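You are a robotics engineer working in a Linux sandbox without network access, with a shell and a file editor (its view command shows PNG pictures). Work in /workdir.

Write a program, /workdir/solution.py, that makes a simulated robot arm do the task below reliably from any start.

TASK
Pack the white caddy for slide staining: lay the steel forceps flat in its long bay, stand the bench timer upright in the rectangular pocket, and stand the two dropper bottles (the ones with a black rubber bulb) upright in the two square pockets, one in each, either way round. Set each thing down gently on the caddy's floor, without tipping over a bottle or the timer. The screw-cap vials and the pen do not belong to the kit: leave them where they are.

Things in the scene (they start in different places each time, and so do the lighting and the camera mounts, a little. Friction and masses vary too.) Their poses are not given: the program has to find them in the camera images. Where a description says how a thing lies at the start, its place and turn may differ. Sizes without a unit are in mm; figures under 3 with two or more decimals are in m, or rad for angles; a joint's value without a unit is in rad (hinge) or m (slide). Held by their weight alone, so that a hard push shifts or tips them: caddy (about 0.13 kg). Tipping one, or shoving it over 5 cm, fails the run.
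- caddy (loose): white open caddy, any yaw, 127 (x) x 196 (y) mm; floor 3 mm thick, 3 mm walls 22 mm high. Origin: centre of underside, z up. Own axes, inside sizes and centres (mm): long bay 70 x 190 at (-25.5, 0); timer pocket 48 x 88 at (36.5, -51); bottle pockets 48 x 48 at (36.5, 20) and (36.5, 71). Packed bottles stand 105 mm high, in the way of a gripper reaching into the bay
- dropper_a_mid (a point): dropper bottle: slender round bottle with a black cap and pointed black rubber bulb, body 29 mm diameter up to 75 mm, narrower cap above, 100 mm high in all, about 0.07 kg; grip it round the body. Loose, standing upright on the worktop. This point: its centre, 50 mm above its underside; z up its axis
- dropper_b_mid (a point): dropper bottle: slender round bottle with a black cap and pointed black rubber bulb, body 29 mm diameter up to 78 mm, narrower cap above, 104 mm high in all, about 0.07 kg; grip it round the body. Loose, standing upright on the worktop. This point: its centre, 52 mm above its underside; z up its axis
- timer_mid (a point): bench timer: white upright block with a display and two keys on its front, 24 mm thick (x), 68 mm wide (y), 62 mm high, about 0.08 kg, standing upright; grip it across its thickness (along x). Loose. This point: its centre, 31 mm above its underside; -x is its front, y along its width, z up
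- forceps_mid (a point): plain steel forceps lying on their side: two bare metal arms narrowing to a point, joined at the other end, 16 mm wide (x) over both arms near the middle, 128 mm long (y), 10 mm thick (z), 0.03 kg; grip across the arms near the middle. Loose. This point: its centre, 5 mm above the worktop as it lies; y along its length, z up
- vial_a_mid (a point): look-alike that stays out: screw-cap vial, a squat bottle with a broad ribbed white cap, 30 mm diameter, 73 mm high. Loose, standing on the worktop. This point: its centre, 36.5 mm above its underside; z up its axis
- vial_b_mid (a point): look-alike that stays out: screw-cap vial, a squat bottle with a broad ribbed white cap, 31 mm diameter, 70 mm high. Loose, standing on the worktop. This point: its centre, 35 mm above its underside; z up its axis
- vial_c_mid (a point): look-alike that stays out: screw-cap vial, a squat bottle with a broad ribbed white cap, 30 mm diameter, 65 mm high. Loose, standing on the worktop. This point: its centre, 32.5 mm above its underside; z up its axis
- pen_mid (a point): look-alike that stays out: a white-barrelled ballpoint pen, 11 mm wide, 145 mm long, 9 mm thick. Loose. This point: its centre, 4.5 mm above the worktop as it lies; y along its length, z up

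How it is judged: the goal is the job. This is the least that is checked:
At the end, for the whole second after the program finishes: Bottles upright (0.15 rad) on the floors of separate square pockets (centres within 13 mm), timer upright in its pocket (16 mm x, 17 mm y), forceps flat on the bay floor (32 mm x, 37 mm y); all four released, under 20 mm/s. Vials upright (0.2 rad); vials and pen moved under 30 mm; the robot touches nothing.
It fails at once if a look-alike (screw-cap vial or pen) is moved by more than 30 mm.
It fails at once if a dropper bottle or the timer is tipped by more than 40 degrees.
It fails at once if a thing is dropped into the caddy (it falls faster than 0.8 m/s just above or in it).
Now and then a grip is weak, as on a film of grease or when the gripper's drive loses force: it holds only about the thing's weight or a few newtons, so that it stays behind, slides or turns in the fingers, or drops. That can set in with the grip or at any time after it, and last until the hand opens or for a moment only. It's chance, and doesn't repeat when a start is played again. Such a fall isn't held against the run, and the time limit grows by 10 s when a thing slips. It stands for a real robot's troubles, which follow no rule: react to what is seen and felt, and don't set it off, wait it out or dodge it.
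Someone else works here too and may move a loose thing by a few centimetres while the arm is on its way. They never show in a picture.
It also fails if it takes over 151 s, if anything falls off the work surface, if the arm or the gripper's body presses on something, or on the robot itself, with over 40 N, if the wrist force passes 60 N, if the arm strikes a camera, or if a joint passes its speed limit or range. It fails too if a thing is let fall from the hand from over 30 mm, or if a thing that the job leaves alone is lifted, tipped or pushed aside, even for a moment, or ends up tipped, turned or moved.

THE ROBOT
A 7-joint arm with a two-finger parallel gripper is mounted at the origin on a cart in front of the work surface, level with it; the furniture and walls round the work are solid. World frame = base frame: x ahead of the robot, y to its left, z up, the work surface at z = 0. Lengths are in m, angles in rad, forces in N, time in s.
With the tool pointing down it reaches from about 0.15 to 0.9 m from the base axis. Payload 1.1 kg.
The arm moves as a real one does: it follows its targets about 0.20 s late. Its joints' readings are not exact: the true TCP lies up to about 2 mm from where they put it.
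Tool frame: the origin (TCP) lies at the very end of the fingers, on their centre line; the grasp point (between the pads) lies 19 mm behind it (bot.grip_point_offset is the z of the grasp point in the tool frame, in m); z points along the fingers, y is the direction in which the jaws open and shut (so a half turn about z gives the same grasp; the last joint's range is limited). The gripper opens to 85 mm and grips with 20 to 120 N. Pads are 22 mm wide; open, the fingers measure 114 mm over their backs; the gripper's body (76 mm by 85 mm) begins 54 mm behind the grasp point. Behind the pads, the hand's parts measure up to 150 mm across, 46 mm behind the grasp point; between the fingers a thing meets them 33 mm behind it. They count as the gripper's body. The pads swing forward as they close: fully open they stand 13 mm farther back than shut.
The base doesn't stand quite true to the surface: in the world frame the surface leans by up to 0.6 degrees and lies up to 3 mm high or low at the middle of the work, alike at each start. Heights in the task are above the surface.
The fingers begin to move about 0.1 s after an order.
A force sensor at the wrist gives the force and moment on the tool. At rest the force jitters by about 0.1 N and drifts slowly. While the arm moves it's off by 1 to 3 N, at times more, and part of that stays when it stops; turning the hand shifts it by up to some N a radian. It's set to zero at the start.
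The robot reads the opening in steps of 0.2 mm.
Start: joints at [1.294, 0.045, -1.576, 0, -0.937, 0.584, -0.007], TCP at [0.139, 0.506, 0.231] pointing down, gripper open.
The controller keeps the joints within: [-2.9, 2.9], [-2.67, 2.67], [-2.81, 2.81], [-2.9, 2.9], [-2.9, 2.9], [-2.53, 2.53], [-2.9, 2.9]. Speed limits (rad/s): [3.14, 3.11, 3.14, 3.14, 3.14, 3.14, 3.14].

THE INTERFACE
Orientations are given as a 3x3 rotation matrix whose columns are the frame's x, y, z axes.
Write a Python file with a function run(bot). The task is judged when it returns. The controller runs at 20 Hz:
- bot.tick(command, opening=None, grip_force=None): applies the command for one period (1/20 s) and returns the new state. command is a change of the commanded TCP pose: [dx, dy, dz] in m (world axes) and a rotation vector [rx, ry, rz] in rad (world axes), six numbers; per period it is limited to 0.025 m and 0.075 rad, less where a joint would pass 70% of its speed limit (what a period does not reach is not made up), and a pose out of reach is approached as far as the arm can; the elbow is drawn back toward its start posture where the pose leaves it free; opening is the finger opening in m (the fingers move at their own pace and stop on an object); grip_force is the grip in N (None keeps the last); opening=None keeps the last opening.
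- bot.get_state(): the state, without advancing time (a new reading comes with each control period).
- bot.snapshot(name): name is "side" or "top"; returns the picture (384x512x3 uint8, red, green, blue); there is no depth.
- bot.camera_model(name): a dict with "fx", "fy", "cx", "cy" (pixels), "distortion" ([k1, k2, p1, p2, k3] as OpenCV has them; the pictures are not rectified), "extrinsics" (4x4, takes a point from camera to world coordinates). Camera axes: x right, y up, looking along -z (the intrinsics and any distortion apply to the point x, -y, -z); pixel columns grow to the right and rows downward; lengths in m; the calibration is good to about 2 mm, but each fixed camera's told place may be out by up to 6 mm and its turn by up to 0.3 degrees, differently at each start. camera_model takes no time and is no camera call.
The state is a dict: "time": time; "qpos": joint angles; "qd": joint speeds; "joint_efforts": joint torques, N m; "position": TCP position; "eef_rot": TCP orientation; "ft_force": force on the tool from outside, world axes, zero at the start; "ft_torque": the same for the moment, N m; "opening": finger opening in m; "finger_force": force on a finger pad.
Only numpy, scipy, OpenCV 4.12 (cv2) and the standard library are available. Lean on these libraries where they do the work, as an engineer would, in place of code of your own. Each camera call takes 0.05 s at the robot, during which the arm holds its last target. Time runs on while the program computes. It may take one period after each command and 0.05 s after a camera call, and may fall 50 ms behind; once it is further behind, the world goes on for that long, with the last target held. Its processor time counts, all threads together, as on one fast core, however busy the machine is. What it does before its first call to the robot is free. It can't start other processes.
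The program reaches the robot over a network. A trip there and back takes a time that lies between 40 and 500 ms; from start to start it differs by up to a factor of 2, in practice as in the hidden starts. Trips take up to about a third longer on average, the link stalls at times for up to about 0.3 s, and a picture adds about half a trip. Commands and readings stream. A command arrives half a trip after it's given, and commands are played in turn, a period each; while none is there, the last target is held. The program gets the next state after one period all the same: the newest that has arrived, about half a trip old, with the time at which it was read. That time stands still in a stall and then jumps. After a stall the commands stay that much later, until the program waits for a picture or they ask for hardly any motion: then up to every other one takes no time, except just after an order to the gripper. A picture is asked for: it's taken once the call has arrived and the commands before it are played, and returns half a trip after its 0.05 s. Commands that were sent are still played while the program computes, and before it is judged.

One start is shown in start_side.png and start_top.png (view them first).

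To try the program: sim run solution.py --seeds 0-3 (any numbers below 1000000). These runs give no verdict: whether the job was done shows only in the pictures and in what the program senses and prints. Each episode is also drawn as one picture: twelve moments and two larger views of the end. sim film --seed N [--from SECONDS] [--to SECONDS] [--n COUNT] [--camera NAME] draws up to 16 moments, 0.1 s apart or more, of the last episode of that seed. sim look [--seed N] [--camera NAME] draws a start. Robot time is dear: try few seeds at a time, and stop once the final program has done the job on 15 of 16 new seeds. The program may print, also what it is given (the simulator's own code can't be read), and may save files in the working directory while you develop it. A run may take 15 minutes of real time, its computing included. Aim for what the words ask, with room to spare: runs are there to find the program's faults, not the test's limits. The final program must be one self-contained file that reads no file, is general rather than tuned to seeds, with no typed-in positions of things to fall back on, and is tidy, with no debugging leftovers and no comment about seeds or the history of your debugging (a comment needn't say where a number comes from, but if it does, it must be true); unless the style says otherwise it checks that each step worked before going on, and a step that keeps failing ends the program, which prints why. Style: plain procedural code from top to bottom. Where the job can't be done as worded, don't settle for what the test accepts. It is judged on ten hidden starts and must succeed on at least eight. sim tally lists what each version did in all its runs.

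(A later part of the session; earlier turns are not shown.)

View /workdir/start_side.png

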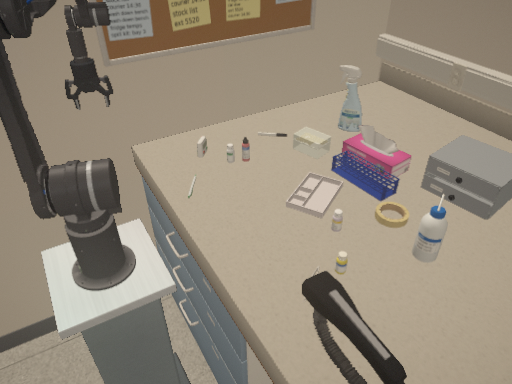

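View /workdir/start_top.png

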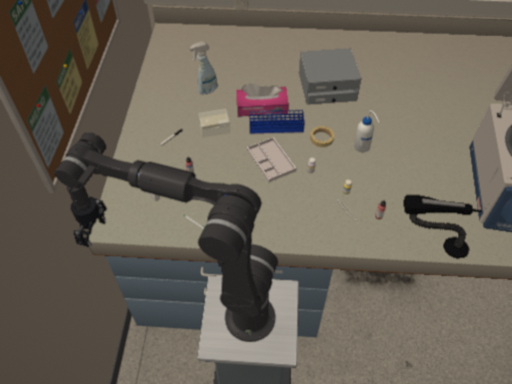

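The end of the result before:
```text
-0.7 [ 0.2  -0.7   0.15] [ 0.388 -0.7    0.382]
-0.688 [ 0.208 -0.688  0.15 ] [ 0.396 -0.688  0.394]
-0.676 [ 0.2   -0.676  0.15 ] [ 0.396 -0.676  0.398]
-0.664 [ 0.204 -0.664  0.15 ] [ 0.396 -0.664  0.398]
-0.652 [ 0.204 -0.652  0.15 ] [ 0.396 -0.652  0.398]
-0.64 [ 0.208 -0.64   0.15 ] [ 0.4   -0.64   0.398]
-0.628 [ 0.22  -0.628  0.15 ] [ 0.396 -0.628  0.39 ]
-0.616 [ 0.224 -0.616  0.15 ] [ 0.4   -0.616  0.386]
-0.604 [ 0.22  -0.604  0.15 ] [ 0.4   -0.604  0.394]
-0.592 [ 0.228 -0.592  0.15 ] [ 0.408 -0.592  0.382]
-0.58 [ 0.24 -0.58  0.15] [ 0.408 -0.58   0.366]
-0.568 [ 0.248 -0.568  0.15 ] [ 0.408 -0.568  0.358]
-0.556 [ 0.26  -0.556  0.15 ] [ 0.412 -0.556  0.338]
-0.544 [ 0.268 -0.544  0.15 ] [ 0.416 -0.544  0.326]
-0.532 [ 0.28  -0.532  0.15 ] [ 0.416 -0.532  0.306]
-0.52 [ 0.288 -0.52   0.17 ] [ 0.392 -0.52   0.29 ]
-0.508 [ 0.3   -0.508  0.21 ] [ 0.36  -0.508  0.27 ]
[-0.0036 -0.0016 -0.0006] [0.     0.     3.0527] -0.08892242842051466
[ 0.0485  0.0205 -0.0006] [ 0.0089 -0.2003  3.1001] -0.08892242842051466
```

```bash
cd /workdir; cat > solution.py <<'E'
"""Pack the slide-staining caddy: forceps in the bay, timer and dropper bottles in their pockets.

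The arm first tours the worktop. That uncovers it for both cameras and shows them the hand at known
places, which calibrates them. Things are found by drawing simple solid models into the pictures and
fitting their poses. Each one is then picked and set down, with a check after every step.

Lengths are in m, except in the models and pockets (mm). A hand pose is (x, y, z, yaw, pitch), with
the jaws level and across the yaw direction; a thing's pose is (x, y, yaw), with its length along x.
"""
import itertools

import cv2
import numpy as np
from scipy.optimize import least_squares
from scipy.spatial.transform import Rotation

UP = np.array([0.0, 0.0, 1.0])
PERIOD = 0.05
CAMERA_BLUR = {"side": 0.5, "top": 0.9}     # pixels
SURFACE = (0.0076, -0.0103, 0.0023)         # worktop plane z = a + b x + c y, measured by touch
WORKTOP = (0.265, 0.95, -0.62, 0.59)        # x and y range in which the pictures are used
WORK_RADIUS = 0.77                          # the bench's own equipment stands farther from the base
LAMP = (0.295, 0.38, -0.80, -0.495)         # x and y range of the overhanging lamp, kept clear of
TOUR = [(0.60, 0.40, 0.17, 0.8, 0), (0.30, 0.20, 0.17, 0.7, 0),
        (0.30, -0.10, 0.17, 0.5, 0), (0.52, -0.28, 0.17, 0.4, 0)]
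TRAVEL_HEIGHT = 0.135                       # of the empty hand's tip: above every loose thing
FLOOR = 0.003
GRIP_FORCE = 30.0
ATTEMPTS = 4

# Centre x, y and size x, y in the caddy's axes.
POCKETS = {"bay": (-25.5, 0, 70, 190), "timer": (36.5, -51, 48, 88),
           "outer": (36.5, 71, 48, 48), "inner": (36.5, 20, 48, 48)}
# Length, width, height.
SIZE = {"caddy": (0.127, 0.196, 0.022), "bottle": (0.029, 0.029, 0.104), "timer": (0.068, 0.024, 0.062),
        "vial": (0.031, 0.031, 0.073), "pen": (0.145, 0.011, 0.009), "forceps": (0.128, 0.016, 0.010)}
ROUND = ("bottle", "vial")
# Height, length and width of the patch by which a thing is first spotted.
TELLTALE = {"caddy": (0.012, 0.120, 0.190), "bottle": (0.087, 0.012, 0.012), "timer": (0.061, 0.062, 0.020),
            "vial": (0.068, 0.020, 0.020), "pen": (0.006, 0.135, 0.008), "forceps": (0.005, 0.120, 0.014)}
# Height of the fingertips above a thing's underside, in the usual packing order.
GRIP_HEIGHT = {"forceps": 0.002, "timer": 0.025, "bottle": 0.054}
# Cylinders round the arm: link, then share of its length and offset to the left at both ends, radius.
ARM = [(0, 0, -0.10, 0, 0.10, 0.075), (0, 0, 0.09, 1, 0.09, 0.055), (1, 0, -0.01, 0, 0.155, 0.06),
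       (1, 0, 0, 0.65, 0, 0.05), (1, 0.65, 0, 1, 0, 0.04), (2, 0, -0.05, 0, 0.07, 0.05),
       (2, 0, 0, 1, 0, 0.045), (3, 0, -0.11, 0, 0.04, 0.045), (3, 0, 0, 0.5, 0, 0.035)]


# ---------------------------------------------------------------------------------------------------
# Models: lists of (colour label, corner points) of convex parts

def surface(x, y):
    return SURFACE[0] + SURFACE[1] * x + SURFACE[2] * y


def turn(yaw, pitch=0.0):
    return Rotation.from_euler("ZY", [yaw, pitch]).as_matrix()


def tool_axes(yaw, pitch):
    return turn(yaw, pitch) * [1, -1, -1]


def box(x0, x1, y0, y1, z0, z1):
    return np.array(list(itertools.product((x0, x1), (y0, y1), (z0, z1))), float)


def cone(r0, z0, r1, z1):
    a = np.linspace(0, 2 * np.pi, 16, endpoint=False)
    return np.vstack([np.c_[r * np.cos(a), r * np.sin(a), np.full(16, z)] for r, z in ((r0, z0), (r1, z1))])


def caddy_model():
    def walls(x0, x1, y0, y1, z0):
        return ([(2, box(x, x, y0, y1, z0, 22)) for x in (x0, x1)]
                + [(3, box(x0, x1, y, y, z0, 22)) for y in (y0, y1)])

    parts = [(1, box(-63, 63, -98, 98, 3, 3))] + walls(-63.5, 63.5, -98, 98, 0)
    for x, y, width, length in POCKETS.values():
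        x0, x1, y0, y1 = x - width / 2, x + width / 2, y - length / 2, y + length / 2
        parts += walls(x0, x1, y0, y1, 3)
        parts += [(1, box(a, a + 3, y0 - 3, y1 + 3, 22.3, 22.3)) for a in (x0 - 3, x1)]
        parts += [(1, box(x0, x1, b, b + 3, 22.3, 22.3)) for b in (y0 - 3, y1)]
    return parts


def timer_model():
    corners = [(31.5, 6), (27.5, 10), (23, 10), (-23, 10), (-27.5, 10), (-31.5, 6)]
    corners += [(-x, -y) for x, y in corners]
    parts = [(1, np.array([(x, y, 60.5) for x, y in corners]))]
    for z0, z1, middle in ((0, 31, 6), (31, 49, 7), (49, 60, 2)):
        for label, a, b in zip(2 * [5, 2, middle, 2, 3, 4], corners, corners[1:] + corners[:1]):
            parts.append((label, np.array([(*p, z) for p in (a, b) for z in (z0, z1)])))
    return parts


def forceps_model():
    bow = [(-63, 0.6), (-35, 5), (0, 7.1), (35, 5), (63, 0.6)]
    return [(label, np.vstack([box(x, x, side * y - 0.7, side * y + 0.7, z0, z1) for x, y in ends]))
            for side in (-1, 1) for ends in zip(bow, bow[1:]) for label, z0, z1 in ((2 + side, 1, 9), (2, 9.3, 9.3))]


MODELS = {
    "caddy": caddy_model(), "timer": timer_model(), "forceps": forceps_model(),
    "bottle": [(1, cone(14, 0, 14, 12)), (2, cone(14, 12, 14, 52)), (3, cone(14, 52, 14, 63)),
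               (1, cone(14, 63, 14, 70)), (4, cone(14, 70, 11, 77.5)), (5, cone(10, 77.5, 10, 85.5)),
               (5, cone(9.5, 85.5, 2, 102))],
    "vial": [(1, cone(14.5, 0, 14.5, 33)), (2, cone(14.5, 33, 14.5, 40)), (3, cone(14.5, 40, 14.5, 47)),
             (4, cone(14.5, 47, 8, 55)), (5, cone(11, 55, 11, 68)), (6, cone(11, 68.5, 11, 68.5))],
    "pen": [(1, box(-64, 64, -4, 4, 1, 6)), (2, box(-64, 64, -3, 3, 8, 8)),
            (3, box(64, 72, -2, 2, 3, 7)), (3, box(-72, -64, -2, 2, 3, 7))]}


def hand_model(opening):
    """The gripper in the tool frame. Each part's points are two end sections of equal count."""
    def link(a, b, half):
        return np.vstack([box(-half, half, y - dy, y + dy, z - dz, z + dz)
                          for y, z in (a, b) for dy, dz in ((4.6, 1.8), (1.8, 4.6))])

    gap = 500 * opening
    y = gap + 7.5
    z = -101.7 + np.sqrt(57.5 ** 2 - (y - 13.2) ** 2)
    swing = 0.8 * (1 - gap / 42.7) - 0.07
    knuckle = (30.6 + 32 * np.cos(swing), -107.7 + 32 * np.sin(swing))
    finger = [(1, link((13.2, -101.7), (y, z), 15)), (2, link((30.6, -107.7), knuckle, 6)),
              (1, link(knuckle, (y + 18, z - 6.5), 12.6)), (1, link((y + 18, z - 6.5), (y, z), 7.4)),
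              (3, np.r_[box(-11, 11, gap, gap + 9.8, z + 41, z + 41), box(-11, 11, gap, gap + 11.7, z, z)])]
    body = [(4, cone(24, -230, 24, -168)), (1, cone(36.6, -168, 36.6, -118)),
            (1, np.r_[cone(36.5, -119, 36.5, -118),
                      np.tile(np.r_[box(-12.6, 12.6, -34, 34, -105, -100), box(-12.6, 12.6, -20, 20, -80, -76)], (2, 1))])]
    return body + finger + [(label, points * [1, -1, 1]) for label, points in finger]


def posed(model, origin, axes):
    return [(label, origin + points @ axes.T / 1000) for label, points in model]


def thing_parts(thing, pose=None):
    x, y, yaw = thing["pose"] if pose is None else pose
    return posed(MODELS[thing["kind"]], np.array([x, y, surface(x, y) + thing["floor"]]), turn(yaw))


def hand_parts(state):
    return posed(hand_model(state["opening"]), state["position"], state["eef_rot"])


def held_parts(kind, grip, state):
    """A held thing. The grip gives the fingertips' place in its frame, and the hand's pitch to it."""
    axes = state["eef_rot"] @ tool_axes(0, grip["pitch"]).T
    return posed(MODELS[kind], state["position"] - axes @ [grip["along"], 0, grip["height"]], axes)


def arm_parts(q):
    chain = [("ZY", q[:2]), ("YZ", [-q[2], q[3]]), ("Y", -q[4]), ("Y", q[5])]
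    frames = list(itertools.accumulate((Rotation.from_euler(*step) for step in chain), lambda a, b: a * b))
    lengths = (0.3963, 0.4368, 0.1287, 0.3083)
    joints = np.cumsum([0.2726 * UP] + [f.apply(n * UP) for f, n in zip(frames, lengths)], axis=0)
    parts = []
    for i, a, a_left, b, b_left, radius in ARM:
        start, end = np.array([[0, a_left, a * lengths[i]], [0, b_left, b * lengths[i]]])
        tube = cone(radius, 0, radius, np.linalg.norm(end - start))
        parts.append((1, joints[i] + frames[i].apply(start + (tube[:, [0, 2, 1]] if a == b else tube))))
    return parts


# ---------------------------------------------------------------------------------------------------
# Pictures

def read_camera(model):
    pose = np.array(model["extrinsics"], float)
    return {"K": np.array([[model["fx"], 0, model["cx"]], [0, model["fy"], model["cy"]], [0, 0, 1.0]]),
            "dist": np.array(model["distortion"], float), "R": pose[:3, :3] * [1, -1, -1], "at": pose[:3, 3]}


def project(cam, points):
    local = (np.reshape(points, (-1, 3)) - cam["at"]) @ cam["R"]
    return cv2.projectPoints(local, np.zeros(3), np.zeros(3), cam["K"], cam["dist"])[0][:, 0]


def paint(cam, parts, roi=(0, 0, 512, 384), zoom=1):
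    """Label image of the parts. The cameras look down, so low and far parts are drawn first."""
    points = np.vstack([p for _, p in parts])
    ends = np.cumsum([0] + [len(p) for _, p in parts])
    tops = np.maximum.reduceat(points[:, 2], ends[:-1]).round(5)
    ranges = np.add.reduceat(np.linalg.norm(points - cam["at"], axis=1), ends[:-1]) / np.diff(ends)
    pixels = (project(cam, points) - roi[:2] + 0.5) * zoom - 0.5
    pixels = np.round(np.clip(pixels, -2e4, 2e4) * 16).astype(np.int32)
    image = np.zeros(((roi[3] - roi[1]) * zoom, (roi[2] - roi[0]) * zoom), np.uint8)
    for i in np.lexsort((-ranges, tops)):
        cv2.fillConvexPoly(image, cv2.convexHull(pixels[ends[i]:ends[i + 1]]), parts[i][0], shift=4)
    return image


def grow(mask, margin):
    disc = cv2.getStructuringElement(cv2.MORPH_ELLIPSE, (2 * margin + 1, 2 * margin + 1))
    return cv2.dilate(mask.astype(np.uint8), disc) > 0


def outline(cam, parts, margin):
    return grow(paint(cam, parts), margin) if parts else np.zeros((384, 512), bool)


def make_view(name, cam, picture, state, margin):
    """The picture as contrast to the bare worktop's colour, with masks for the robot and the lamp."""
    arm = outline(cam, arm_parts(state["qpos"]), 5)
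    robot = arm | outline(cam, hand_parts(state), margin)
    worktop = outline(cam, [(1, box(*WORKTOP, 0, 0))], 0)
    rows, cols = 4 * np.array(np.nonzero((worktop & ~robot)[::4, ::4]))
    colours = picture[rows, cols].astype(float)
    typical = np.median(colours, axis=0)
    down, across = (np.polynomial.polynomial.polyvander(np.linspace(-1, 1, n), 2) for n in picture.shape[:2])
    terms = (down[rows, :, None] * across[cols, None, :]).reshape(-1, 9)
    plain = np.abs(colours / typical - 1).max(1) < 0.15
    for limit in (0.06, 0.03, 0.03):
        coef = np.linalg.lstsq(terms[plain], colours[plain], rcond=None)[0]
        plain = np.abs(colours / (terms @ coef) - 1).max(1) < limit
    bare = cv2.merge([np.clip(down @ c.reshape(3, 3) @ across.T, 0.8 * t, 1.2 * t).astype(np.float32)
                      for c, t in zip(coef.T, typical)])
    image = picture / bare - 1
    dark = ((np.max(cv2.split(image), axis=0) < -0.45) & ~robot).astype(np.uint8)
    blobs = cv2.connectedComponents(dark)[1]
    bulky = np.isin(blobs, np.unique(blobs[(cv2.erode(dark, np.ones((11, 11))) > 0) & worktop]))
    lamp = grow(cv2.morphologyEx(bulky.astype(np.uint8), cv2.MORPH_CLOSE, np.ones((15, 15))), 3)
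    return {"name": name, "cam": cam, "state": state, "image": image, "seen": ~robot & ~lamp,
            "arm": arm, "worktop": worktop}


def take_views(cell, margin=3):
    views = []
    for name, cam in cell["cams"].items():
        picture = cell["bot"].snapshot(name)
        views.append(make_view(name, cam, picture, cell["bot"].get_state(), margin))
    return views


def merged(older, newer):
    """The latest sight of every pixel."""
    return [dict(new, image=np.where(new["seen"][..., None], new["image"], old["image"]),
                 seen=new["seen"] | old["seen"]) for old, new in zip(older, newer)]


def masked(views, things):
    """The views of the worktop with these things blanked out."""
    parts = [part for thing in things for part in thing_parts(thing)]
    return [dict(v, seen=v["seen"] & v["worktop"] & ~outline(v["cam"], parts, 2)) for v in views]


def differences(older, newer):
    """For each camera, the pixels of the worktop that have changed."""
    masks = []
    for old, new in zip(older, newer):
        excess = np.abs(new["image"] - old["image"]) - 0.12 * np.abs(old["image"])
        masks.append((np.max(cv2.split(excess), axis=0) > 0.06) & old["seen"] & new["seen"] & new["worktop"])
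    return masks


# ---------------------------------------------------------------------------------------------------
# Fitting models to pictures

def window(cam, parts, margin):
    pixels = project(cam, np.vstack([p for _, p in parts]))
    low = np.clip(pixels.min(0) - margin, 0, [508, 380]).astype(int)
    return (*low, *np.clip(pixels.max(0) + margin + 1, low + 4, [512, 384]).astype(int))


def mismatch(view, roi, parts):
    """Picture minus drawing, with the best colours for the parts, in front of view["behind"] if given."""
    cut = np.s_[roi[1]:roi[3], roi[0]:roi[2]]
    seen = view["seen"][cut]
    actual = view["image"][cut][seen]
    behind = view["behind"][cut][seen] if "behind" in view else 0
    if not parts:
        return (actual - behind).ravel()
    labels = paint(view["cam"], parts, roi, 4)
    cover = np.dstack([cv2.resize((labels == k).astype(np.float32), seen.shape[::-1], interpolation=cv2.INTER_AREA)
                       for k in {k for k, _ in parts}])
    cover = cv2.GaussianBlur(cover, (5, 5), CAMERA_BLUR[view["name"]])[seen]
    actual = actual - behind * (1 - cover.sum(1, keepdims=True))
    colours = np.linalg.solve(cover.T @ cover + 0.05 * np.eye(cover.shape[1]), cover.T @ actual)
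    return (actual - cover @ colours).ravel()


def fit(shape, start, step, views, margin=5):
    """Adjust the values so that shape(values) matches the views.

    Returns the values, the amount of contrast they explain, and that as a share of all there is."""
    start, step = np.array(start, float), np.array(step, float)
    rois = [window(v["cam"], shape(start), margin) for v in views]

    def errors(parts):
        raw = np.concatenate([[0.0]] + [mismatch(v, roi, parts) for v, roi in zip(views, rois)])
        return raw / (1 + (raw / 0.08) ** 2) ** 0.25

    def residual(u):
        return errors(shape(start + u * step))

    def slopes(u):
        return np.column_stack([(residual(u + d) - residual(u - d)) / 2 for d in np.eye(len(u))])

    best = least_squares(residual, np.zeros(len(start)), slopes, max_nfev=9, ftol=2e-3, x_scale=3.0)
    total = np.sum(errors([]) ** 2) + 1e-6
    gain = max(total - 2 * best.cost, 0.0)
    return start + best.x * step, gain, gain / total


def calibrate(cam, views):
    """Correct the camera's pose so that it sees the hand where the robot has it."""
    backdrop = views[:1]
    for view in views[1:]:
        backdrop = merged(backdrop, [view])
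    points, pixels = [], []
    for view in views:
        parts, plane = hand_parts(view["state"]), cam["R"][:, :2]
        view = dict(view, behind=backdrop[0]["image"], seen=backdrop[0]["seen"] & ~view["arm"])
        shift = (0, 0)
        for step, margin in ((0.004, 8), (0.0015, 4)):
            shift, gain, share = fit(lambda s: [(k, p + plane @ s) for k, p in parts],
                                     shift, (step, step), [view], margin)
        if gain > 15 and share > 0.6:
            points.append(view["state"]["position"] + 0.05 * UP)
            pixels.append(project(cam, points[-1] + plane @ shift)[0])
    if len(points) < 2:
        raise RuntimeError(f"the {views[0]['name']} camera does not show the hand")

    def corrected(x):
        return dict(cam, at=cam["at"] + 0.004 * x[:3], R=Rotation.from_rotvec(0.003 * x[3:]).as_matrix() @ cam["R"])

    best = least_squares(lambda x: np.r_[(project(corrected(x), points) - pixels).ravel() / 0.25, x],
                         np.zeros(6), loss="soft_l1", f_scale=2)
    cam.update(corrected(best.x))


def candidates(kind, views, area, count):
    """Likely poses: the best matches of the thing's telltale patch, seen from straight above."""
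    height, length, width = TELLTALE[kind]
    cell, rim = 0.003, 0.012
    pad = np.hypot(length, width) / 2 + rim
    x, y = np.mgrid[area[0] - pad:area[1] + pad:cell, area[2] - pad:area[3] + pad:cell]

    def from_above(view, feature, z):
        pixels = project(view["cam"], np.dstack([x, y, z + surface(x, y)])).astype(np.float32)
        layers = np.dstack([feature * view["seen"], view["seen"]]).astype(np.float32)
        return cv2.remap(layers, pixels.reshape(*x.shape, 2), None, cv2.INTER_LINEAR)

    total = 0
    for view in views:
        red, green, blue = cv2.split(view["image"])
        grey = (red + green + blue) / 3
        if kind == "bottle":    # a black bulb over a red shoulder
            flat = from_above(view, np.clip(-np.maximum(red, green), 0, 0.6), height)
            flat[..., 0] *= from_above(view, np.clip((red - green) / 0.2, 0, 1), 0.066)[..., 0]
        elif kind == "forceps":     # faint streaks, lighter or darker than the worktop
            flat = from_above(view, np.clip(np.abs(grey) - 0.015, 0, 0.08), height)
        else:   # a white top
            flat = from_above(view, np.clip(grey, 0, 0.25), height)
        total = total + flat
    reach = int(pad / cell)
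    u, v = cell * np.mgrid[-reach:reach + 1, -reach:reach + 1]
    yaws = [0.0] if kind in ROUND else np.linspace(0, np.pi, 12 if kind == "timer" else 24, endpoint=False)
    scores = []
    for yaw in yaws:
        outside = np.maximum(np.abs(u * np.cos(yaw) + v * np.sin(yaw)) - length / 2,
                             np.abs(v * np.cos(yaw) - u * np.sin(yaw)) - width / 2)
        kernels = np.clip(0.5 - outside / cell, 0, 1), (outside > cell) & (outside < rim)
        core, ring = (cv2.filter2D(total, -1, (k / k.sum()).astype(np.float32)) for k in kernels)
        scores.append(core[..., 0] / (core[..., 1] + 0.3) - ring[..., 0] / (ring[..., 1] + 0.3))
    score, best_yaw = np.max(scores, axis=0), np.take(yaws, np.argmax(scores, axis=0))
    score[(x < area[0]) | (x > area[1]) | (y < area[2]) | (y > area[3]) | (np.hypot(x, y) > WORK_RADIUS)] = -1
    poses = []
    for _ in range(count):
        at = np.unravel_index(score.argmax(), score.shape)
        poses += [(x[at], y[at], best_yaw[at] + flip) for flip in ((0, np.pi) if kind == "caddy" else (0,))]
        score[np.hypot(x - x[at], y - y[at]) < max(0.025, length / 3)] = -1
    return poses


def refined(thing, pose, views):
    """A copy of the thing with its pose fitted to the views, and the quality of the fit."""
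    free = 2 if thing["kind"] in ROUND else 3
    step = (0.0015, 0.0015, 0.004 / SIZE[thing["kind"]][0])
    values, gain, share = fit(lambda p: thing_parts(thing, (*p, 0)[:3]), pose[:free], step[:free], views)
    return dict(thing, pose=np.array((*values, 0)[:3]), gain=gain, share=share)


def locate(thing, views, area, count):
    found = [refined(thing, pose, views) for pose in candidates(thing["kind"], views, area, count)]
    best = max(found, key=lambda t: t["gain"] * t["share"])
    return refined(thing, best["pose"], views)


def around(pose, reach):
    return pose[0] - reach, pose[0] + reach, pose[1] - reach, pose[1] + reach


def others(cell, thing):
    return [t for t in cell["things"] if t is not thing and t is not cell["held"]]


def identify(cell):
    """Find every loose thing, the plainest first, each in what the earlier ones leave unexplained."""
    area = (WORKTOP[0] + 0.02, WORK_RADIUS, WORKTOP[2] + 0.06, WORKTOP[3] - 0.03)
    for kind, count, least_gain in (("caddy", 1, 20), ("bottle", 2, 4), ("bottle", 2, 4), ("timer", 3, 3),
                                    ("vial", 2, 0), ("vial", 2, 0), ("vial", 2, 0), ("pen", 2, 0.4),
                                    ("forceps", 3, 0.15)):
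        thing = locate({"kind": kind, "floor": 0.0, "pocket": None}, masked(cell["memory"], cell["things"]), area, count)
        if thing["gain"] < least_gain:
            raise RuntimeError(f"the {kind} cannot be found")
        cell["things"].append(thing)
    for thing in cell["things"]:
        thing.update(refined(thing, thing["pose"], masked(cell["memory"], others(cell, thing))))
    cell["caddy"] = cell["things"][0]


def disturbed(cell, views):
    """The things whose image differs from the remembered one."""
    changes = differences(cell["memory"], views)
    if sum(change.sum() for change in changes) < 10:
        return []
    return [thing for thing in others(cell, None) if not thing["pocket"] and 10 <= sum(
        (change & outline(v["cam"], thing_parts(thing), 1)).sum() for change, v in zip(changes, views))]


def in_caddy(caddy, pose):
    return np.r_[(np.subtract(pose, caddy["pose"]) @ turn(caddy["pose"][2]))[:2], pose[2] - caddy["pose"][2]]


def from_caddy(caddy, local):
    return caddy["pose"] + turn(caddy["pose"][2]) @ local


def keep_track(cell, views):
    """Find again whatever has been moved, and remember the views. Tells whether anything had moved."""
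    moved = False
    for thing in disturbed(cell, views):
        clear = masked(views, others(cell, thing))
        stayed = refined(thing, thing["pose"], clear)
        found = max(stayed, locate(thing, clear, around(thing["pose"], 0.07), 2), key=lambda t: t["gain"] * t["share"])
        shift = np.abs(found["pose"] - thing["pose"])
        swing = abs(np.sin(shift[2])) * SIZE[thing["kind"]][0] / 2
        if found["share"] > 0.25 and max(np.hypot(*shift[:2]), swing) > 0.004:
            print(f"The {thing['kind']} has been moved by {1000 * np.hypot(*shift[:2]):.0f} mm.")
            for packed in cell["things"]:
                if thing is cell["caddy"] and packed["pocket"]:
                    packed["pose"] = from_caddy(found, in_caddy(thing, packed["pose"]))
            thing.update(found)
            moved = True
    cell["memory"] = merged(cell["memory"], views)
    return moved


def against_memory(cell, views):
    """The views, set up to fit something new in front of the remembered scene."""
    return [dict(v, behind=old["image"], seen=v["seen"] & old["seen"]) for v, old in zip(views, cell["memory"])]


def measure_grip(cell, views, grip):
    """How the held thing sits in the fingers now; it may have slid down or turned."""
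    kind, state = cell["held"]["kind"], views[0]["state"]
    fits = [fit(lambda p: held_parts(kind, dict(grip, height=p[0], pitch=p[1]), state),
                (grip["height"] + slide, grip["pitch"]), (0.0015, 0.04), against_memory(cell, views), 8)
            for slide in (0, 0.012)]
    (height, pitch), gain, share = max(fits, key=lambda f: f[2])
    return dict(grip, height=height, pitch=pitch, gain=gain, share=share)


# ---------------------------------------------------------------------------------------------------
# Grasp planning

def hand_cloud(opening):
    shares = np.linspace(0, 1, 8)[:, None, None]
    return np.vstack([((1 - shares) * p[:len(p) // 2] + shares * p[len(p) // 2:]).reshape(-1, 3)
                      for _, p in hand_model(opening)[1:]]) / 1000


def clearance(cloud, pose, obstacles):
    """Room round the hand at this pose, and so on its way straight down to it."""
    points = pose[:3] + cloud @ tool_axes(*pose[3:]).T
    room = np.hypot(points[:, 0] - np.clip(points[:, 0], *LAMP[:2]), points[:, 1] - np.clip(points[:, 1], *LAMP[2:])).min()
    for thing in obstacles:
        x, y, yaw = thing["pose"]
        if np.hypot(pose[0] - x, pose[1] - y) > 0.25:
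            continue
        length, width, height = SIZE[thing["kind"]]
        local = np.abs((points[:, :2] - (x, y)) @ turn(yaw)[:2, :2])
        if thing["kind"] in ROUND:
            beside = np.hypot(*local.T) - width / 2
        else:
            beside = (local - (length / 2, width / 2)).max(1)
        room = min(room, np.maximum(beside, points[:, 2] - surface(x, y) - thing["floor"] - height).min())
    return room


def hand_pose(pose, floor, grip):
    """Where the hand is when a thing in this grip stands at this pose."""
    x, y, yaw = pose
    x, y = x + grip["along"] * np.cos(yaw), y + grip["along"] * np.sin(yaw)
    bearing = np.arctan2(y, x)
    yaw = bearing + (yaw - bearing + np.pi) % (2 * np.pi) - np.pi
    return np.array([x, y, surface(x, y) + floor + grip["height"], yaw, grip["pitch"]])


def awkwardness(cell, pose, room):
    """Cost of a hand pose: little room, a long turn of the wrist, or the last joint near its limit."""
    twist = abs(pose[3] - np.arctan2(pose[1], pose[0]))
    return 1000 * max(0.014 - room, 0) + 0.7 * abs(pose[3] - cell["command"][3]) + 100 * (twist > 2.4)


def plan_place(cell, thing, grip):
    """Best way to set the thing down: (cost, room, pocket, its pose in the caddy's axes)."""
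    taken = [t["pocket"] for t in others(cell, thing)]
    if thing["kind"] == "bottle":
        pocket = "inner" if "outer" in taken else "outer"
    else:
        pocket = "bay" if thing["kind"] == "forceps" else "timer"
    x, y = np.array(POCKETS[pocket][:2]) / 1000
    yaws = np.arange(8) * np.pi / 4 if thing["kind"] == "bottle" else (np.pi / 2, -np.pi / 2)
    shifts = (0, -0.01, 0.01, -0.018, 0.018) if pocket == "bay" else (0,)
    cloud = hand_cloud(SIZE[thing["kind"]][1] + 0.012)
    obstacles = [t for t in others(cell, thing) if t is not cell["caddy"]]
    options = []
    for yaw, shift in itertools.product(yaws, shifts):
        local = np.array([x, y + shift, yaw])
        pose = hand_pose(from_caddy(cell["caddy"], local), FLOOR, grip)
        room = clearance(cloud, pose, obstacles)
        options.append((awkwardness(cell, pose, room) + 150 * abs(shift), room, pocket, local))
    return min(options, key=lambda option: option[0])


def plan_pick(cell, thing):
    """Best way to take the thing: (cost, room, hand pose, opening, grip)."""
    kind = thing["kind"]
    yaws = thing["pose"][2] + (np.arange(24) * np.pi / 12 if kind == "bottle" else np.array([0, np.pi]))
    offsets = {"bottle": [(0, 0)],
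               "timer": itertools.product((0, -0.008, 0.008, -0.016, 0.016), (0,)),
               "forceps": itertools.product((0, -0.012, 0.012, -0.024, 0.024), (0, -0.3, 0.3, -0.55, 0.55))}[kind]
    clouds = {spare: hand_cloud(SIZE[kind][1] + spare) for spare in (0.026, 0.014)}
    obstacles = [t for t in others(cell, thing) if t is not cell["caddy"] or not thing["floor"]]
    options = []
    for (along, pitch), yaw, spare in itertools.product(offsets, yaws, clouds):
        grip = {"along": along, "pitch": pitch, "height": GRIP_HEIGHT[kind] + 0.011 * abs(np.sin(pitch))}
        pose = hand_pose((*thing["pose"][:2], yaw), thing["floor"], grip)
        room = clearance(clouds[spare], pose, obstacles)
        cost = awkwardness(cell, pose, room) + 150 * abs(along) + 10 * abs(pitch) + 200 * (0.026 - spare)
        options.append((cost, room, pose, SIZE[kind][1] + spare, grip))
    return min(options, key=lambda option: option[0])


def choose_next(cell):
    """The first thing in the usual order that the hand has room to take, or else the roomiest."""
    waiting = [t for kind in GRIP_HEIGHT for t in cell["things"] if t["kind"] == kind and not t["pocket"]]
    rooms = []
    for thing in waiting:
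        rooms.append(plan_pick(cell, thing)[1])
        if rooms[-1] > 0.008:
            break
    return waiting[np.argmax(rooms)]


# ---------------------------------------------------------------------------------------------------
# Motion

def step_to(cell, pose, opening=None):
    old = cell["command"]
    spin = Rotation.from_matrix(tool_axes(*pose[3:]) @ tool_axes(*old[3:]).T).as_rotvec()
    cell["command"] = np.array(pose, float)
    return cell["bot"].tick(np.r_[pose[:3] - old[:3], spin], opening, GRIP_FORCE)


def hold(cell, seconds, opening=None):
    return [step_to(cell, cell["command"], opening) for _ in range(round(seconds / PERIOD))]


def move(cell, goal, speed=0.28, opening=None, stop_if=None):
    """Move in a straight line with a smooth start and stop. False if stop_if(state) ended it early."""
    start = cell["command"]
    way = np.array(goal, float) - start
    distance = np.linalg.norm(way[:3])
    seconds = max(distance / speed, np.sqrt(6 * distance / 1.2), np.linalg.norm(way[3:]) / 0.9, PERIOD)
    for share in np.linspace(0, 1, int(seconds / PERIOD) + 2)[1:]:
        state = step_to(cell, start + way * share ** 2 * (3 - 2 * share), opening)
        if stop_if and stop_if(state):
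            return False
    return True


def settle(cell):
    """Wait until the arm has caught up with its target."""
    for _ in range(40):
        state = step_to(cell, cell["command"])
        if np.linalg.norm(state["position"] - cell["command"][:3]) < 0.0015 and np.abs(state["qd"]).max() < 0.02:
            return
    raise RuntimeError("the arm does not reach its target")


def at_height(pose, z):
    return np.r_[pose[:2], z, pose[3:]]


def travel(cell, goal, height, opening=None, stop_if=None):
    """Up to the height, across, and down to the goal."""
    if np.abs(goal - cell["command"])[[0, 1, 3, 4]].max() < 0.004:
        return move(cell, goal, 0.18, opening, stop_if)
    height = max(height, goal[2])
    return (move(cell, at_height(cell["command"], max(height, cell["command"][2])), 0.18, None, stop_if)
            and move(cell, at_height(goal, height), 0.28, opening, stop_if)
            and move(cell, goal, 0.18, None, stop_if))


def resting_force(cell):
    return np.mean([state["ft_force"][2] for state in hold(cell, 0.15)])


def stop_here(cell):
    """Take back the part of the way that the arm has not yet followed."""
    goal = np.r_[cell["bot"].get_state()["position"], cell["command"][3:]]
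    for pose in np.linspace(cell["command"], goal, int(np.linalg.norm(goal - cell["command"]) / 0.015) + 2)[1:]:
        step_to(cell, pose)


def descend(cell, z, speed):
    """Go straight down. False, with the hand drawn back a little, if it met something on the way."""
    base = resting_force(cell)
    if move(cell, at_height(cell["command"], z), speed, stop_if=lambda s: s["ft_force"][2] - base > 5):
        if max(state["ft_force"][2] for state in hold(cell, 0.4)) - base < 5:
            return True
    stop_here(cell)
    move(cell, cell["command"] + [0, 0, 0.003, 0, 0])
    return False


def touch_down(cell, lowest):
    """Creep down until the held thing bears on something. False if it never does."""
    base = resting_force(cell)
    while cell["command"][2] > lowest:
        if step_to(cell, cell["command"] - [0, 0, 0.0002, 0, 0])["ft_force"][2] - base > 1.2:
            stop_here(cell)
            return True
    return False


def set_fingers(cell, opening):
    """Order an opening and wait for the fingers to stop. Returns the opening they reach."""
    readings = hold(cell, 0.3, opening)
    for _ in range(50):
        readings += hold(cell, PERIOD)
        last, earlier = readings[-1], readings[-4]
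        arrived = abs(last["opening"] - opening) < 0.002 or (opening == 0 and last["finger_force"] > 5)
        stalled = len(readings) > 24 and last["time"] > earlier["time"]
        if abs(last["opening"] - earlier["opening"]) < 0.0005 and (arrived or stalled):
            break
    return readings[-1]["opening"]


# ---------------------------------------------------------------------------------------------------
# The job

def survey(cell):
    """Tour the worktop until a full set of pictures shows one unchanged scene, then calibrate."""
    pictures = [take_views(cell, 5)]
    memory, waiting, visited = pictures[0], list(TOUR), []
    while waiting:
        pose = waiting.pop(0)
        move(cell, pose, 0.3)
        settle(cell)
        views = take_views(cell, 5)
        if len(pictures) <= len(TOUR):
            pictures.append(views)
        if sum(change.sum() for change in differences(memory, views)) > 25 and cell["bot"].get_state()["time"] < 15:
            memory, waiting, visited = views, waiting + visited[::-1], []
        memory = merged(memory, views)
        visited.append(pose)
    for cam, views in zip(cell["cams"].values(), zip(*pictures)):
        calibrate(cam, list(views))
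    cell["memory"] = memory


def forget(cell, thing):
    """Replace the thing's remembered image by bare worktop, or by nothing where that is not what it hid."""
    for view in cell["memory"]:
        own = outline(view["cam"], thing_parts(thing), 2)
        rest = outline(view["cam"], [part for t in others(cell, thing) for part in thing_parts(t)], 1)
        view["image"] = view["image"] * ~own[..., None]
        view["seen"] = view["seen"] & ~(own & (rest | ~view["worktop"]))


def pick(cell, thing):
    """Take the thing and lift it a little. Returns the grip, or None if that did not work."""
    kind = thing["kind"]
    for _ in range(ATTEMPTS):
        _, room, pose, opening, grip = plan_pick(cell, thing)
        if room < 0.001:
            print(f"There is no room to reach the {kind}.")
            return None
        hover = at_height(pose, surface(*pose[:2]) + max(SIZE[kind][2] + 0.02, 0.05))
        travel(cell, hover, TRAVEL_HEIGHT, opening)
        settle(cell)
        if keep_track(cell, take_views(cell)):
            continue
        if not descend(cell, pose[2], 0.06):
            print(f"The hand met something on its way down to the {kind}.")
            return None
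        if not any(t is thing for t in disturbed(cell, take_views(cell))):
            break
        move(cell, hover, 0.18)
        settle(cell)
        keep_track(cell, take_views(cell))
    else:
        return None
    grip["width"] = set_fingers(cell, 0.0)
    if abs(grip["width"] - SIZE[kind][1]) > 0.006:
        print(f"The fingers closed to {1000 * grip['width']:.0f} mm, which is not the {kind}.")
        set_fingers(cell, opening)
        return None
    forget(cell, thing)
    cell["held"] = thing
    move(cell, at_height(pose, pose[2] + 0.012), 0.04)
    settle(cell)
    seen = measure_grip(cell, take_views(cell), grip)
    return grip


def carry_height(cell, thing, goal):
    """Height for the thing's underside that clears everything near its way to the goal."""
    way = np.linspace(cell["command"][:2], goal[:2], 40)
    near = [t for t in others(cell, thing)
            if np.linalg.norm(way - t["pose"][:2], axis=1).min() < 0.085 + max(SIZE[t["kind"]][:2]) / 2]
    return max(SIZE[t["kind"]][2] + t["floor"] for t in near) + 0.028


def place(cell, thing, grip):
    """Carry the held thing to its pocket and set it down. Tells whether it is there."""
    kind = thing["kind"]

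    def lost(state):
        return state["opening"] < grip["width"] - 0.004

    for _ in range(ATTEMPTS):
        _, room, pocket, local = plan_place(cell, thing, grip)
        pose = hand_pose(from_caddy(cell["caddy"], local), FLOOR, grip)
        hover = at_height(pose, pose[2] + 0.045)
        if not travel(cell, hover, pose[2] + carry_height(cell, thing, pose), stop_if=lost):
            raise RuntimeError("lost")
        settle(cell)
        views = take_views(cell)
        seen = measure_grip(cell, views, grip)
        shadow = [part for drop in (0, 0.012, 0.024)
                  for part in held_parts(kind, dict(grip, height=grip["height"] + drop), views[0]["state"])]
        if not keep_track(cell, [dict(v, seen=v["seen"] & ~outline(v["cam"], shadow, 4)) for v in views]):
            break
    if not descend(cell, pose[2] + 0.003, 0.035):
        raise RuntimeError("met")
    touch_down(cell, pose[2] - 0.004)
    set_fingers(cell, grip["width"] + 0.012)
    cell["held"] = None
    thing.update(pose=from_caddy(cell["caddy"], local), floor=FLOOR, pocket=pocket)
    move(cell, at_height(pose, TRAVEL_HEIGHT + 0.02), 0.12)
    settle(cell)
    views = take_views(cell)
    found = refined(thing, thing["pose"], against_memory(cell, views))
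    cell["memory"] = merged(cell["memory"], views)
    return True


def run(bot):
    cv2.setNumThreads(1)
    state = bot.get_state()
    yaw = np.arctan2(state["eef_rot"][1][0], state["eef_rot"][0][0])
    cell = {"bot": bot, "command": np.r_[state["position"], yaw, 0.0], "things": [], "held": None,
            "cams": {name: read_camera(bot.camera_model(name)) for name in CAMERA_BLUR}}
    try:
        survey(cell)
        identify(cell)
        while sum(t["pocket"] is not None for t in cell["things"]) < len(POCKETS):
            thing = choose_next(cell)
            grip = pick(cell, thing)
            if not grip:
                raise RuntimeError("pick")
            place(cell, thing, grip)
        print("The caddy is packed.")
    except RuntimeError as reason:
        print(f"Stopped: {reason}.")
E
cat > dev/wrap.py <<'E'

# ---- development logging ----
import pickle as _pk, hashlib as _hl, traceback as _tb, time as _tm
_run = run
def _fmt(x):
    if isinstance(x, dict): return '{' + ' '.join(f'{k}={_fmt(v)}' for k, v in x.items() if k != 'floor' and v is not None) + '}'
    if isinstance(x, (tuple, list, np.ndarray)): return '(' + ' '.join(_fmt(v) for v in x) + ')'
    if isinstance(x, (float, np.floating)): return '%.4g' % round(float(x), 4)
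    return str(x)
def run(bot):
    L = {'cam': {n: bot.camera_model(n) for n in ('side', 'top')}, 'img': [], 'log': [], 'txt': []}
    class B:
        def get_state(s): return bot.get_state()
        def camera_model(s, n): return bot.camera_model(n)
        def tick(s, c, o=None, g=None):
            st = bot.tick(c, o, g); L['log'].append(st); return st
        def snapshot(s, n):
            im = bot.snapshot(n); L['img'].append((n, im, bot.get_state())); return im
    def trace(name, show):
        f = globals().get(name)
        if f is None: return
        def g(*a, **k):
            r = f(*a, **k); t = show(a, r)
            if t is not None: L['txt'].append('%6.1f %s %s' % (bot.get_state()['time'], name, t))
            return r
        globals()[name] = g
    _print = print
    globals()['print'] = lambda m: (L['txt'].append('%6.1f >>> %s' % (bot.get_state()['time'], m)), _print('%.1f' % bot.get_state()['time'], m))
    trace('survey', lambda a, r: '')
    trace('identify', lambda a, r: ''.join('\n        ' + _fmt(t) for t in a[0]['things']))
    trace('plan_pick', lambda a, r: a[1]['kind'] + _fmt(r))
    trace('plan_place', lambda a, r: _fmt(r))
    trace('measure_grip', lambda a, r: _fmt(r))
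    trace('disturbed', lambda a, r: _fmt([t['kind'] for t in r]) if r else None)
    trace('set_fingers', lambda a, r: _fmt([a[1], r, bot.get_state()['finger_force']]))
    trace('descend', lambda a, r: None if r else 'MET')
    trace('touch_down', lambda a, r: _fmt([r, a[0]['command'][2], a[0]['command'][2] - a[1]]))
    trace('search', lambda a, r: _fmt(r))
    trace('refined', lambda a, r: _fmt([r['kind'], (r['pose'] - a[1]) * [1000, 1000, 57], r['gain'], r['share']]) if a[0].get('pocket') else None)
    try: _run(B())
    except Exception: _print(_tb.format_exc())
    name = '/workdir/data/r_%s' % _hl.md5(L['cam']['top']['extrinsics'].tobytes()).hexdigest()[:5]
    _print('LOG', name); open(name + '.txt', 'w').write('\n'.join(L['txt']) + '\n'); _pk.dump(L, open(name + '.pkl', 'wb'))
E
cat > dev/go.sh <<'E'
cd /workdir; cat solution.py dev/wrap.py > dev/logged.py; sim run dev/logged.py --seeds $1 > /tmp/out.txt
awk '/^seed [0-9]+:/{s=$2;gsub(":","",s)} /LOG/{system("mv "$2".pkl data/r"s".pkl; mv "$2".txt data/r"s".txt");next} /printed:/{next} {sub(/\(forces smoothed.*limit\)/,"");print}' /tmp/out.txt
E
cat > dev/off.py <<'E'
import sys,pickle,time;sys.path.insert(0,'/workdir')
import numpy as np,cv2,solution as S
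cv2.setNumThreads(1);np.set_printoptions(precision=3,suppress=True,linewidth=170)
def scene(f):
    D=pickle.load(open(f,'rb'));cams={n:S.read_camera(D['cam'][n]) for n in('side','top')}
    I=[i for i in D['img'] if i[2]['opening']>.08]
    V=[S.make_view(n,cams[n],im,s,5) for n,im,s in I];V=list(zip(V[::2],V[1::2]));m=V[0];ch=[]
    for v in V[1:]:
        ch.append([int(c.sum()) for c in S.differences(m,v)])
        m=S.merged(m,v)
    for c,vs in zip(cams.values(),zip(*V[:5])):S.calibrate(c,list(vs))
    cell=dict(cams=cams,memory=m,things=[],held=None,command=np.array([.5,-.3,.17,.4,0]));S.identify(cell);return D,cell,ch
def one(f):
    t=time.process_time()
    try: D,cell,ch=scene(f)
    except RuntimeError as e: return f+str(e)
    t1=time.process_time();o=[]
    for th in cell['things']:
        if th['kind'] in S.GRIP_HEIGHT:
            p=S.plan_pick(cell,th);o.append('%s %.0f a%.0f p%.1f'%(th['kind'][0],p[1]*1000,p[4]['along']*1000,p[4]['pitch']))
    return '%s %.1f %.1f %s\n    %s\n    %s'%(f[-8:],t1-t,time.process_time()-t1,ch,' '.join('%s %.1f/%.2f'%(t['kind'][0],t['gain'],t['share']) for t in cell['things']),' | '.join(o))
if __name__=='__main__':
    from multiprocessing import Pool
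    print('\n'.join(Pool(4).map(one,sys.argv[1:])))
E
export OMP_NUM_THREADS=1 OPENBLAS_NUM_THREADS=1; python3 dev/off.py data/s*.pkl
```

```text
a/s0.pkl 3.2 0.1 [[1, 0], [0, 0], [0, 0]]
    c 158.0/0.88 b 29.2/0.88 b 23.2/0.87 t 25.5/0.84 v 16.9/0.90 v 11.3/0.79 v 9.6/0.82 p 2.6/0.70 f 1.8/0.48
    b 52 a0 p0.0 | b 42 a0 p0.0 | t 99 a0 p0.0 | f 20 a-24 p-0.3
a/s1.pkl 3.1 0.0 [[0, 0], [0, 0], [0, 7]]
    c 58.7/0.87 b 26.9/0.84 b 23.0/0.84 t 27.0/0.89 v 10.9/0.72 v 9.5/0.74 v 3.7/0.77 p 4.7/0.79 f 2.8/0.68
    b 73 a0 p0.0 | b 38 a0 p0.0 | t 68 a0 p0.0 | f 123 a0 p0.0
/s10.pkl 3.1 0.1 [[0, 0], [0, 0], [0, 0]]
    c 176.6/0.93 b 23.9/0.84 b 20.2/0.89 t 11.1/0.87 v 9.1/0.80 v 7.2/0.84 v 3.9/0.71 p 1.8/0.73 f 2.2/0.56
    b 32 a0 p0.0 | b 92 a0 p0.0 | t 24 a0 p0.0 | f 64 a0 p0.0
/s11.pkl 3.0 0.1 [[0, 0], [0, 0], [0, 0]]
    c 151.0/0.91 b 8.0/0.86 b 8.6/0.80 t 20.5/0.86 v 10.5/0.84 v 9.2/0.81 v 8.3/0.84 p 4.9/0.61 f 1.7/0.67
    b 51 a0 p0.0 | b 40 a0 p0.0 | t 43 a0 p0.0 | f 16 a-24 p0.0
/s12.pkl 3.1 0.1 [[1, 0], [0, 0], [0, 0]]
    c 176.9/0.91 b 27.3/0.93 b 24.8/0.90 t 8.5/0.86 v 18.4/0.91 v 15.8/0.80 v 9.6/0.90 p 7.0/0.67 f 3.0/0.71
    b 45 a0 p0.0 | b 67 a0 p0.0 | t 67 a0 p0.0 | f 73 a0 p0.0
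/s13.pkl 3.1 0.1 [[204, 0], [1, 0], [0, 1]]
    c 144.0/0.89 b 23.6/0.90 b 15.1/0.89 t 15.9/0.86 v 10.0/0.86 v 10.6/0.74 v 8.0/0.84 p 1.7/0.65 f 3.8/0.70
    b 105 a0 p0.0 | b 52 a0 p0.0 | t 1 a8 p0.0 | f 29 a0 p0.0
/s14.pkl 3.1 0.0 [[2, 0], [2, 0], [0, 15]]
    c 179.4/0.79 b 25.8/0.85 b 9.6/0.86 t 13.0/0.85 v 4.6/0.71 v 3.6/0.61 v 3.3/0.54 p 2.3/0.64 f 2.3/0.59
    b 52 a0 p0.0 | b 52 a0 p0.0 | t 66 a0 p0.0 | f 69 a0 p0.0
/s15.pkl 3.1 0.1 [[0, 1], [0, 0], [0, 0]]
    c 208.3/0.92 b 14.1/0.87 b 14.3/0.84 t 13.7/0.93 v 11.6/0.80 v 11.8/0.78 v 9.6/0.79 p 7.6/0.69 f 2.4/0.75
    b 39 a0 p0.0 | b 66 a0 p0.0 | t 46 a0 p0.0 | f 55 a0 p0.0
/s16.pkl 3.0 0.0 [[245, 0], [0, 0], [0, 0]]
    c 242.8/0.91 b 38.7/0.90 b 23.9/0.91 t 27.8/0.89 v 12.2/0.81 v 8.3/0.88 v 7.8/0.91 p 7.1/0.65 f 4.6/0.80
    b 41 a0 p0.0 | b 39 a0 p0.0 | t 12 a0 p0.0 | f 133 a0 p0.0
/s17.pkl 2.9 0.0 [[2, 0], [0, 0], [0, 0]]
    c 190.3/0.93 b 19.3/0.88 b 18.9/0.88 t 29.2/0.87 v 10.2/0.77 v 8.1/0.82 v 6.1/0.90 p 4.4/0.79 f 1.9/0.44
    b 58 a0 p0.0 | b 140 a0 p0.0 | t 54 a0 p0.0 | f 48 a0 p0.0
/s18.pkl 3.0 0.1 [[3, 0], [1, 0], [0, 0]]
    c 126.3/0.90 b 35.2/0.90 b 22.1/0.86 t 14.8/0.85 v 14.4/0.89 v 11.4/0.89 v 8.8/0.81 p 1.8/0.64 f 5.6/0.74
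    b 45 a0 p0.0 | b 64 a0 p0.0 | t 31 a0 p0.0 | f 73 a0 p0.0
/s19.pkl 2.9 0.1 [[1, 0], [0, 0], [0, 9]]
    c 131.5/0.90 b 30.0/0.86 b 10.7/0.84 t 22.3/0.84 v 11.4/0.70 v 8.3/0.80 v 5.2/0.72 p 7.3/0.71 f 0.6/0.46
    b 78 a0 p0.0 | b 52 a0 p0.0 | t 135 a0 p0.0 | f 13 a0 p0.0
a/s2.pkl 3.1 0.1 [[332, 0], [0, 164], [0, 0]]
    c 177.1/0.90 b 27.5/0.87 b 21.3/0.87 t 18.0/0.84 v 12.1/0.85 v 15.2/0.81 v 10.9/0.76 p 1.2/0.58 f 4.1/0.64
    b 53 a0 p0.0 | b 116 a0 p0.0 | t 72 a0 p0.0 | f 35 a0 p0.0
/s20.pkl 3.0 0.1 [[352, 0], [0, 0], [0, 0], [0, 0]]
    c 251.0/0.92 b 16.3/0.65 b 5.5/0.56 t 15.1/0.79 v 12.1/0.61 v 7.5/0.50 v 2.9/0.42 p 8.1/0.66 f 2.7/0.65
    b 83 a0 p0.0 | b 36 a0 p0.0 | t 22 a0 p0.0 | f -5 a0 p0.0
/s21.pkl 3.1 0.1 [[0, 0], [1, 0], [0, 6], [0, 0]]
    c 159.8/0.80 b 32.1/0.85 b 25.7/0.89 t 22.7/0.86 v 9.5/0.81 v 9.0/0.74 v 8.5/0.72 p 6.7/0.66 f 3.1/0.74
    b 24 a0 p0.0 | b 69 a0 p0.0 | t 10 a-16 p0.0 | f 110 a0 p0.0
/s22.pkl 3.1 0.1 [[1, 0], [0, 0], [0, 0], [0, 0]]
    c 206.5/0.93 b 31.7/0.92 b 25.6/0.88 t 24.4/0.89 v 10.6/0.90 v 11.0/0.85 v 10.3/0.87 p 7.1/0.74 f 2.6/0.68
    b 46 a0 p0.0 | b 38 a0 p0.0 | t 70 a0 p0.0 | f 41 a0 p0.0
a/s3.pkl 3.1 0.1 [[324, 0], [0, 0], [0, 16]]
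    c 164.3/0.92 b 37.6/0.90 b 13.0/0.58 t 26.7/0.84 v 12.8/0.82 v 9.5/0.93 v 6.0/0.89 p 5.8/0.67 f 2.8/0.79
    b 45 a0 p0.0 | b 44 a0 p0.0 | t 66 a0 p0.0 | f 47 a0 p0.0
a/s4.pkl 3.0 0.0 [[0, 0], [0, 0], [0, 0]]
    c 204.7/0.92 b 28.4/0.92 b 23.9/0.89 t 23.3/0.88 v 13.5/0.87 v 11.6/0.82 v 6.9/0.92 p 7.7/0.75 f 1.3/0.71
    b 89 a0 p0.0 | b 89 a0 p0.0 | t 50 a0 p0.0 | f 80 a0 p0.0
a/s5.pkl 2.9 0.1 [[0, 0], [0, 0], [0, 0]]
    c 202.1/0.91 b 32.0/0.89 b 22.1/0.89 t 17.3/0.88 v 16.6/0.77 v 8.5/0.85 v 6.4/0.82 p 1.7/0.59 f 3.2/0.62
    b 55 a0 p0.0 | b 21 a0 p0.0 | t 26 a0 p0.0 | f 18 a-12 p-0.3
a/s6.pkl 3.0 0.1 [[0, 0], [0, 0], [0, 0]]
    c 187.4/0.93 b 32.9/0.92 b 31.8/0.92 t 19.0/0.90 v 10.9/0.85 v 9.4/0.91 v 6.0/0.87 p 3.3/0.69 f 6.4/0.76
    b 66 a0 p0.0 | b 20 a0 p0.0 | t 14 a16 p0.0 | f 78 a0 p0.0
a/s7.pkl 3.0 0.0 [[0, 0], [0, 0], [0, 1]]
    c 175.0/0.93 b 25.8/0.91 b 16.6/0.91 t 32.8/0.86 v 14.2/0.79 v 10.2/0.88 v 9.8/0.84 p 8.3/0.71 f 0.7/0.58
    b 90 a0 p0.0 | b 51 a0 p0.0 | t 31 a0 p0.0 | f 94 a0 p0.0
a/s8.pkl 3.1 0.1 [[1, 1], [1, 0], [0, 0]]
    c 225.4/0.92 b 32.9/0.88 b 26.8/0.92 t 36.5/0.89 v 15.3/0.90 v 10.4/0.92 v 10.4/0.79 p 1.7/0.74 f 6.2/0.72
    b 58 a0 p0.0 | b 59 a0 p0.0 | t 61 a0 p0.0 | f 19 a0 p0.0
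a/s9.pkl 3.1 0.1 [[1, 0], [243, 0], [0, 0]]
    c 188.3/0.90 b 27.0/0.91 b 8.7/0.87 t 22.4/0.90 v 14.4/0.90 v 14.9/0.85 v 8.3/0.87 p 5.6/0.63 f 3.4/0.83
    b 87 a0 p0.0 | b 28 a0 p0.0 | t 54 a0 p0.0 | f 19 a-24 p-0.3
```

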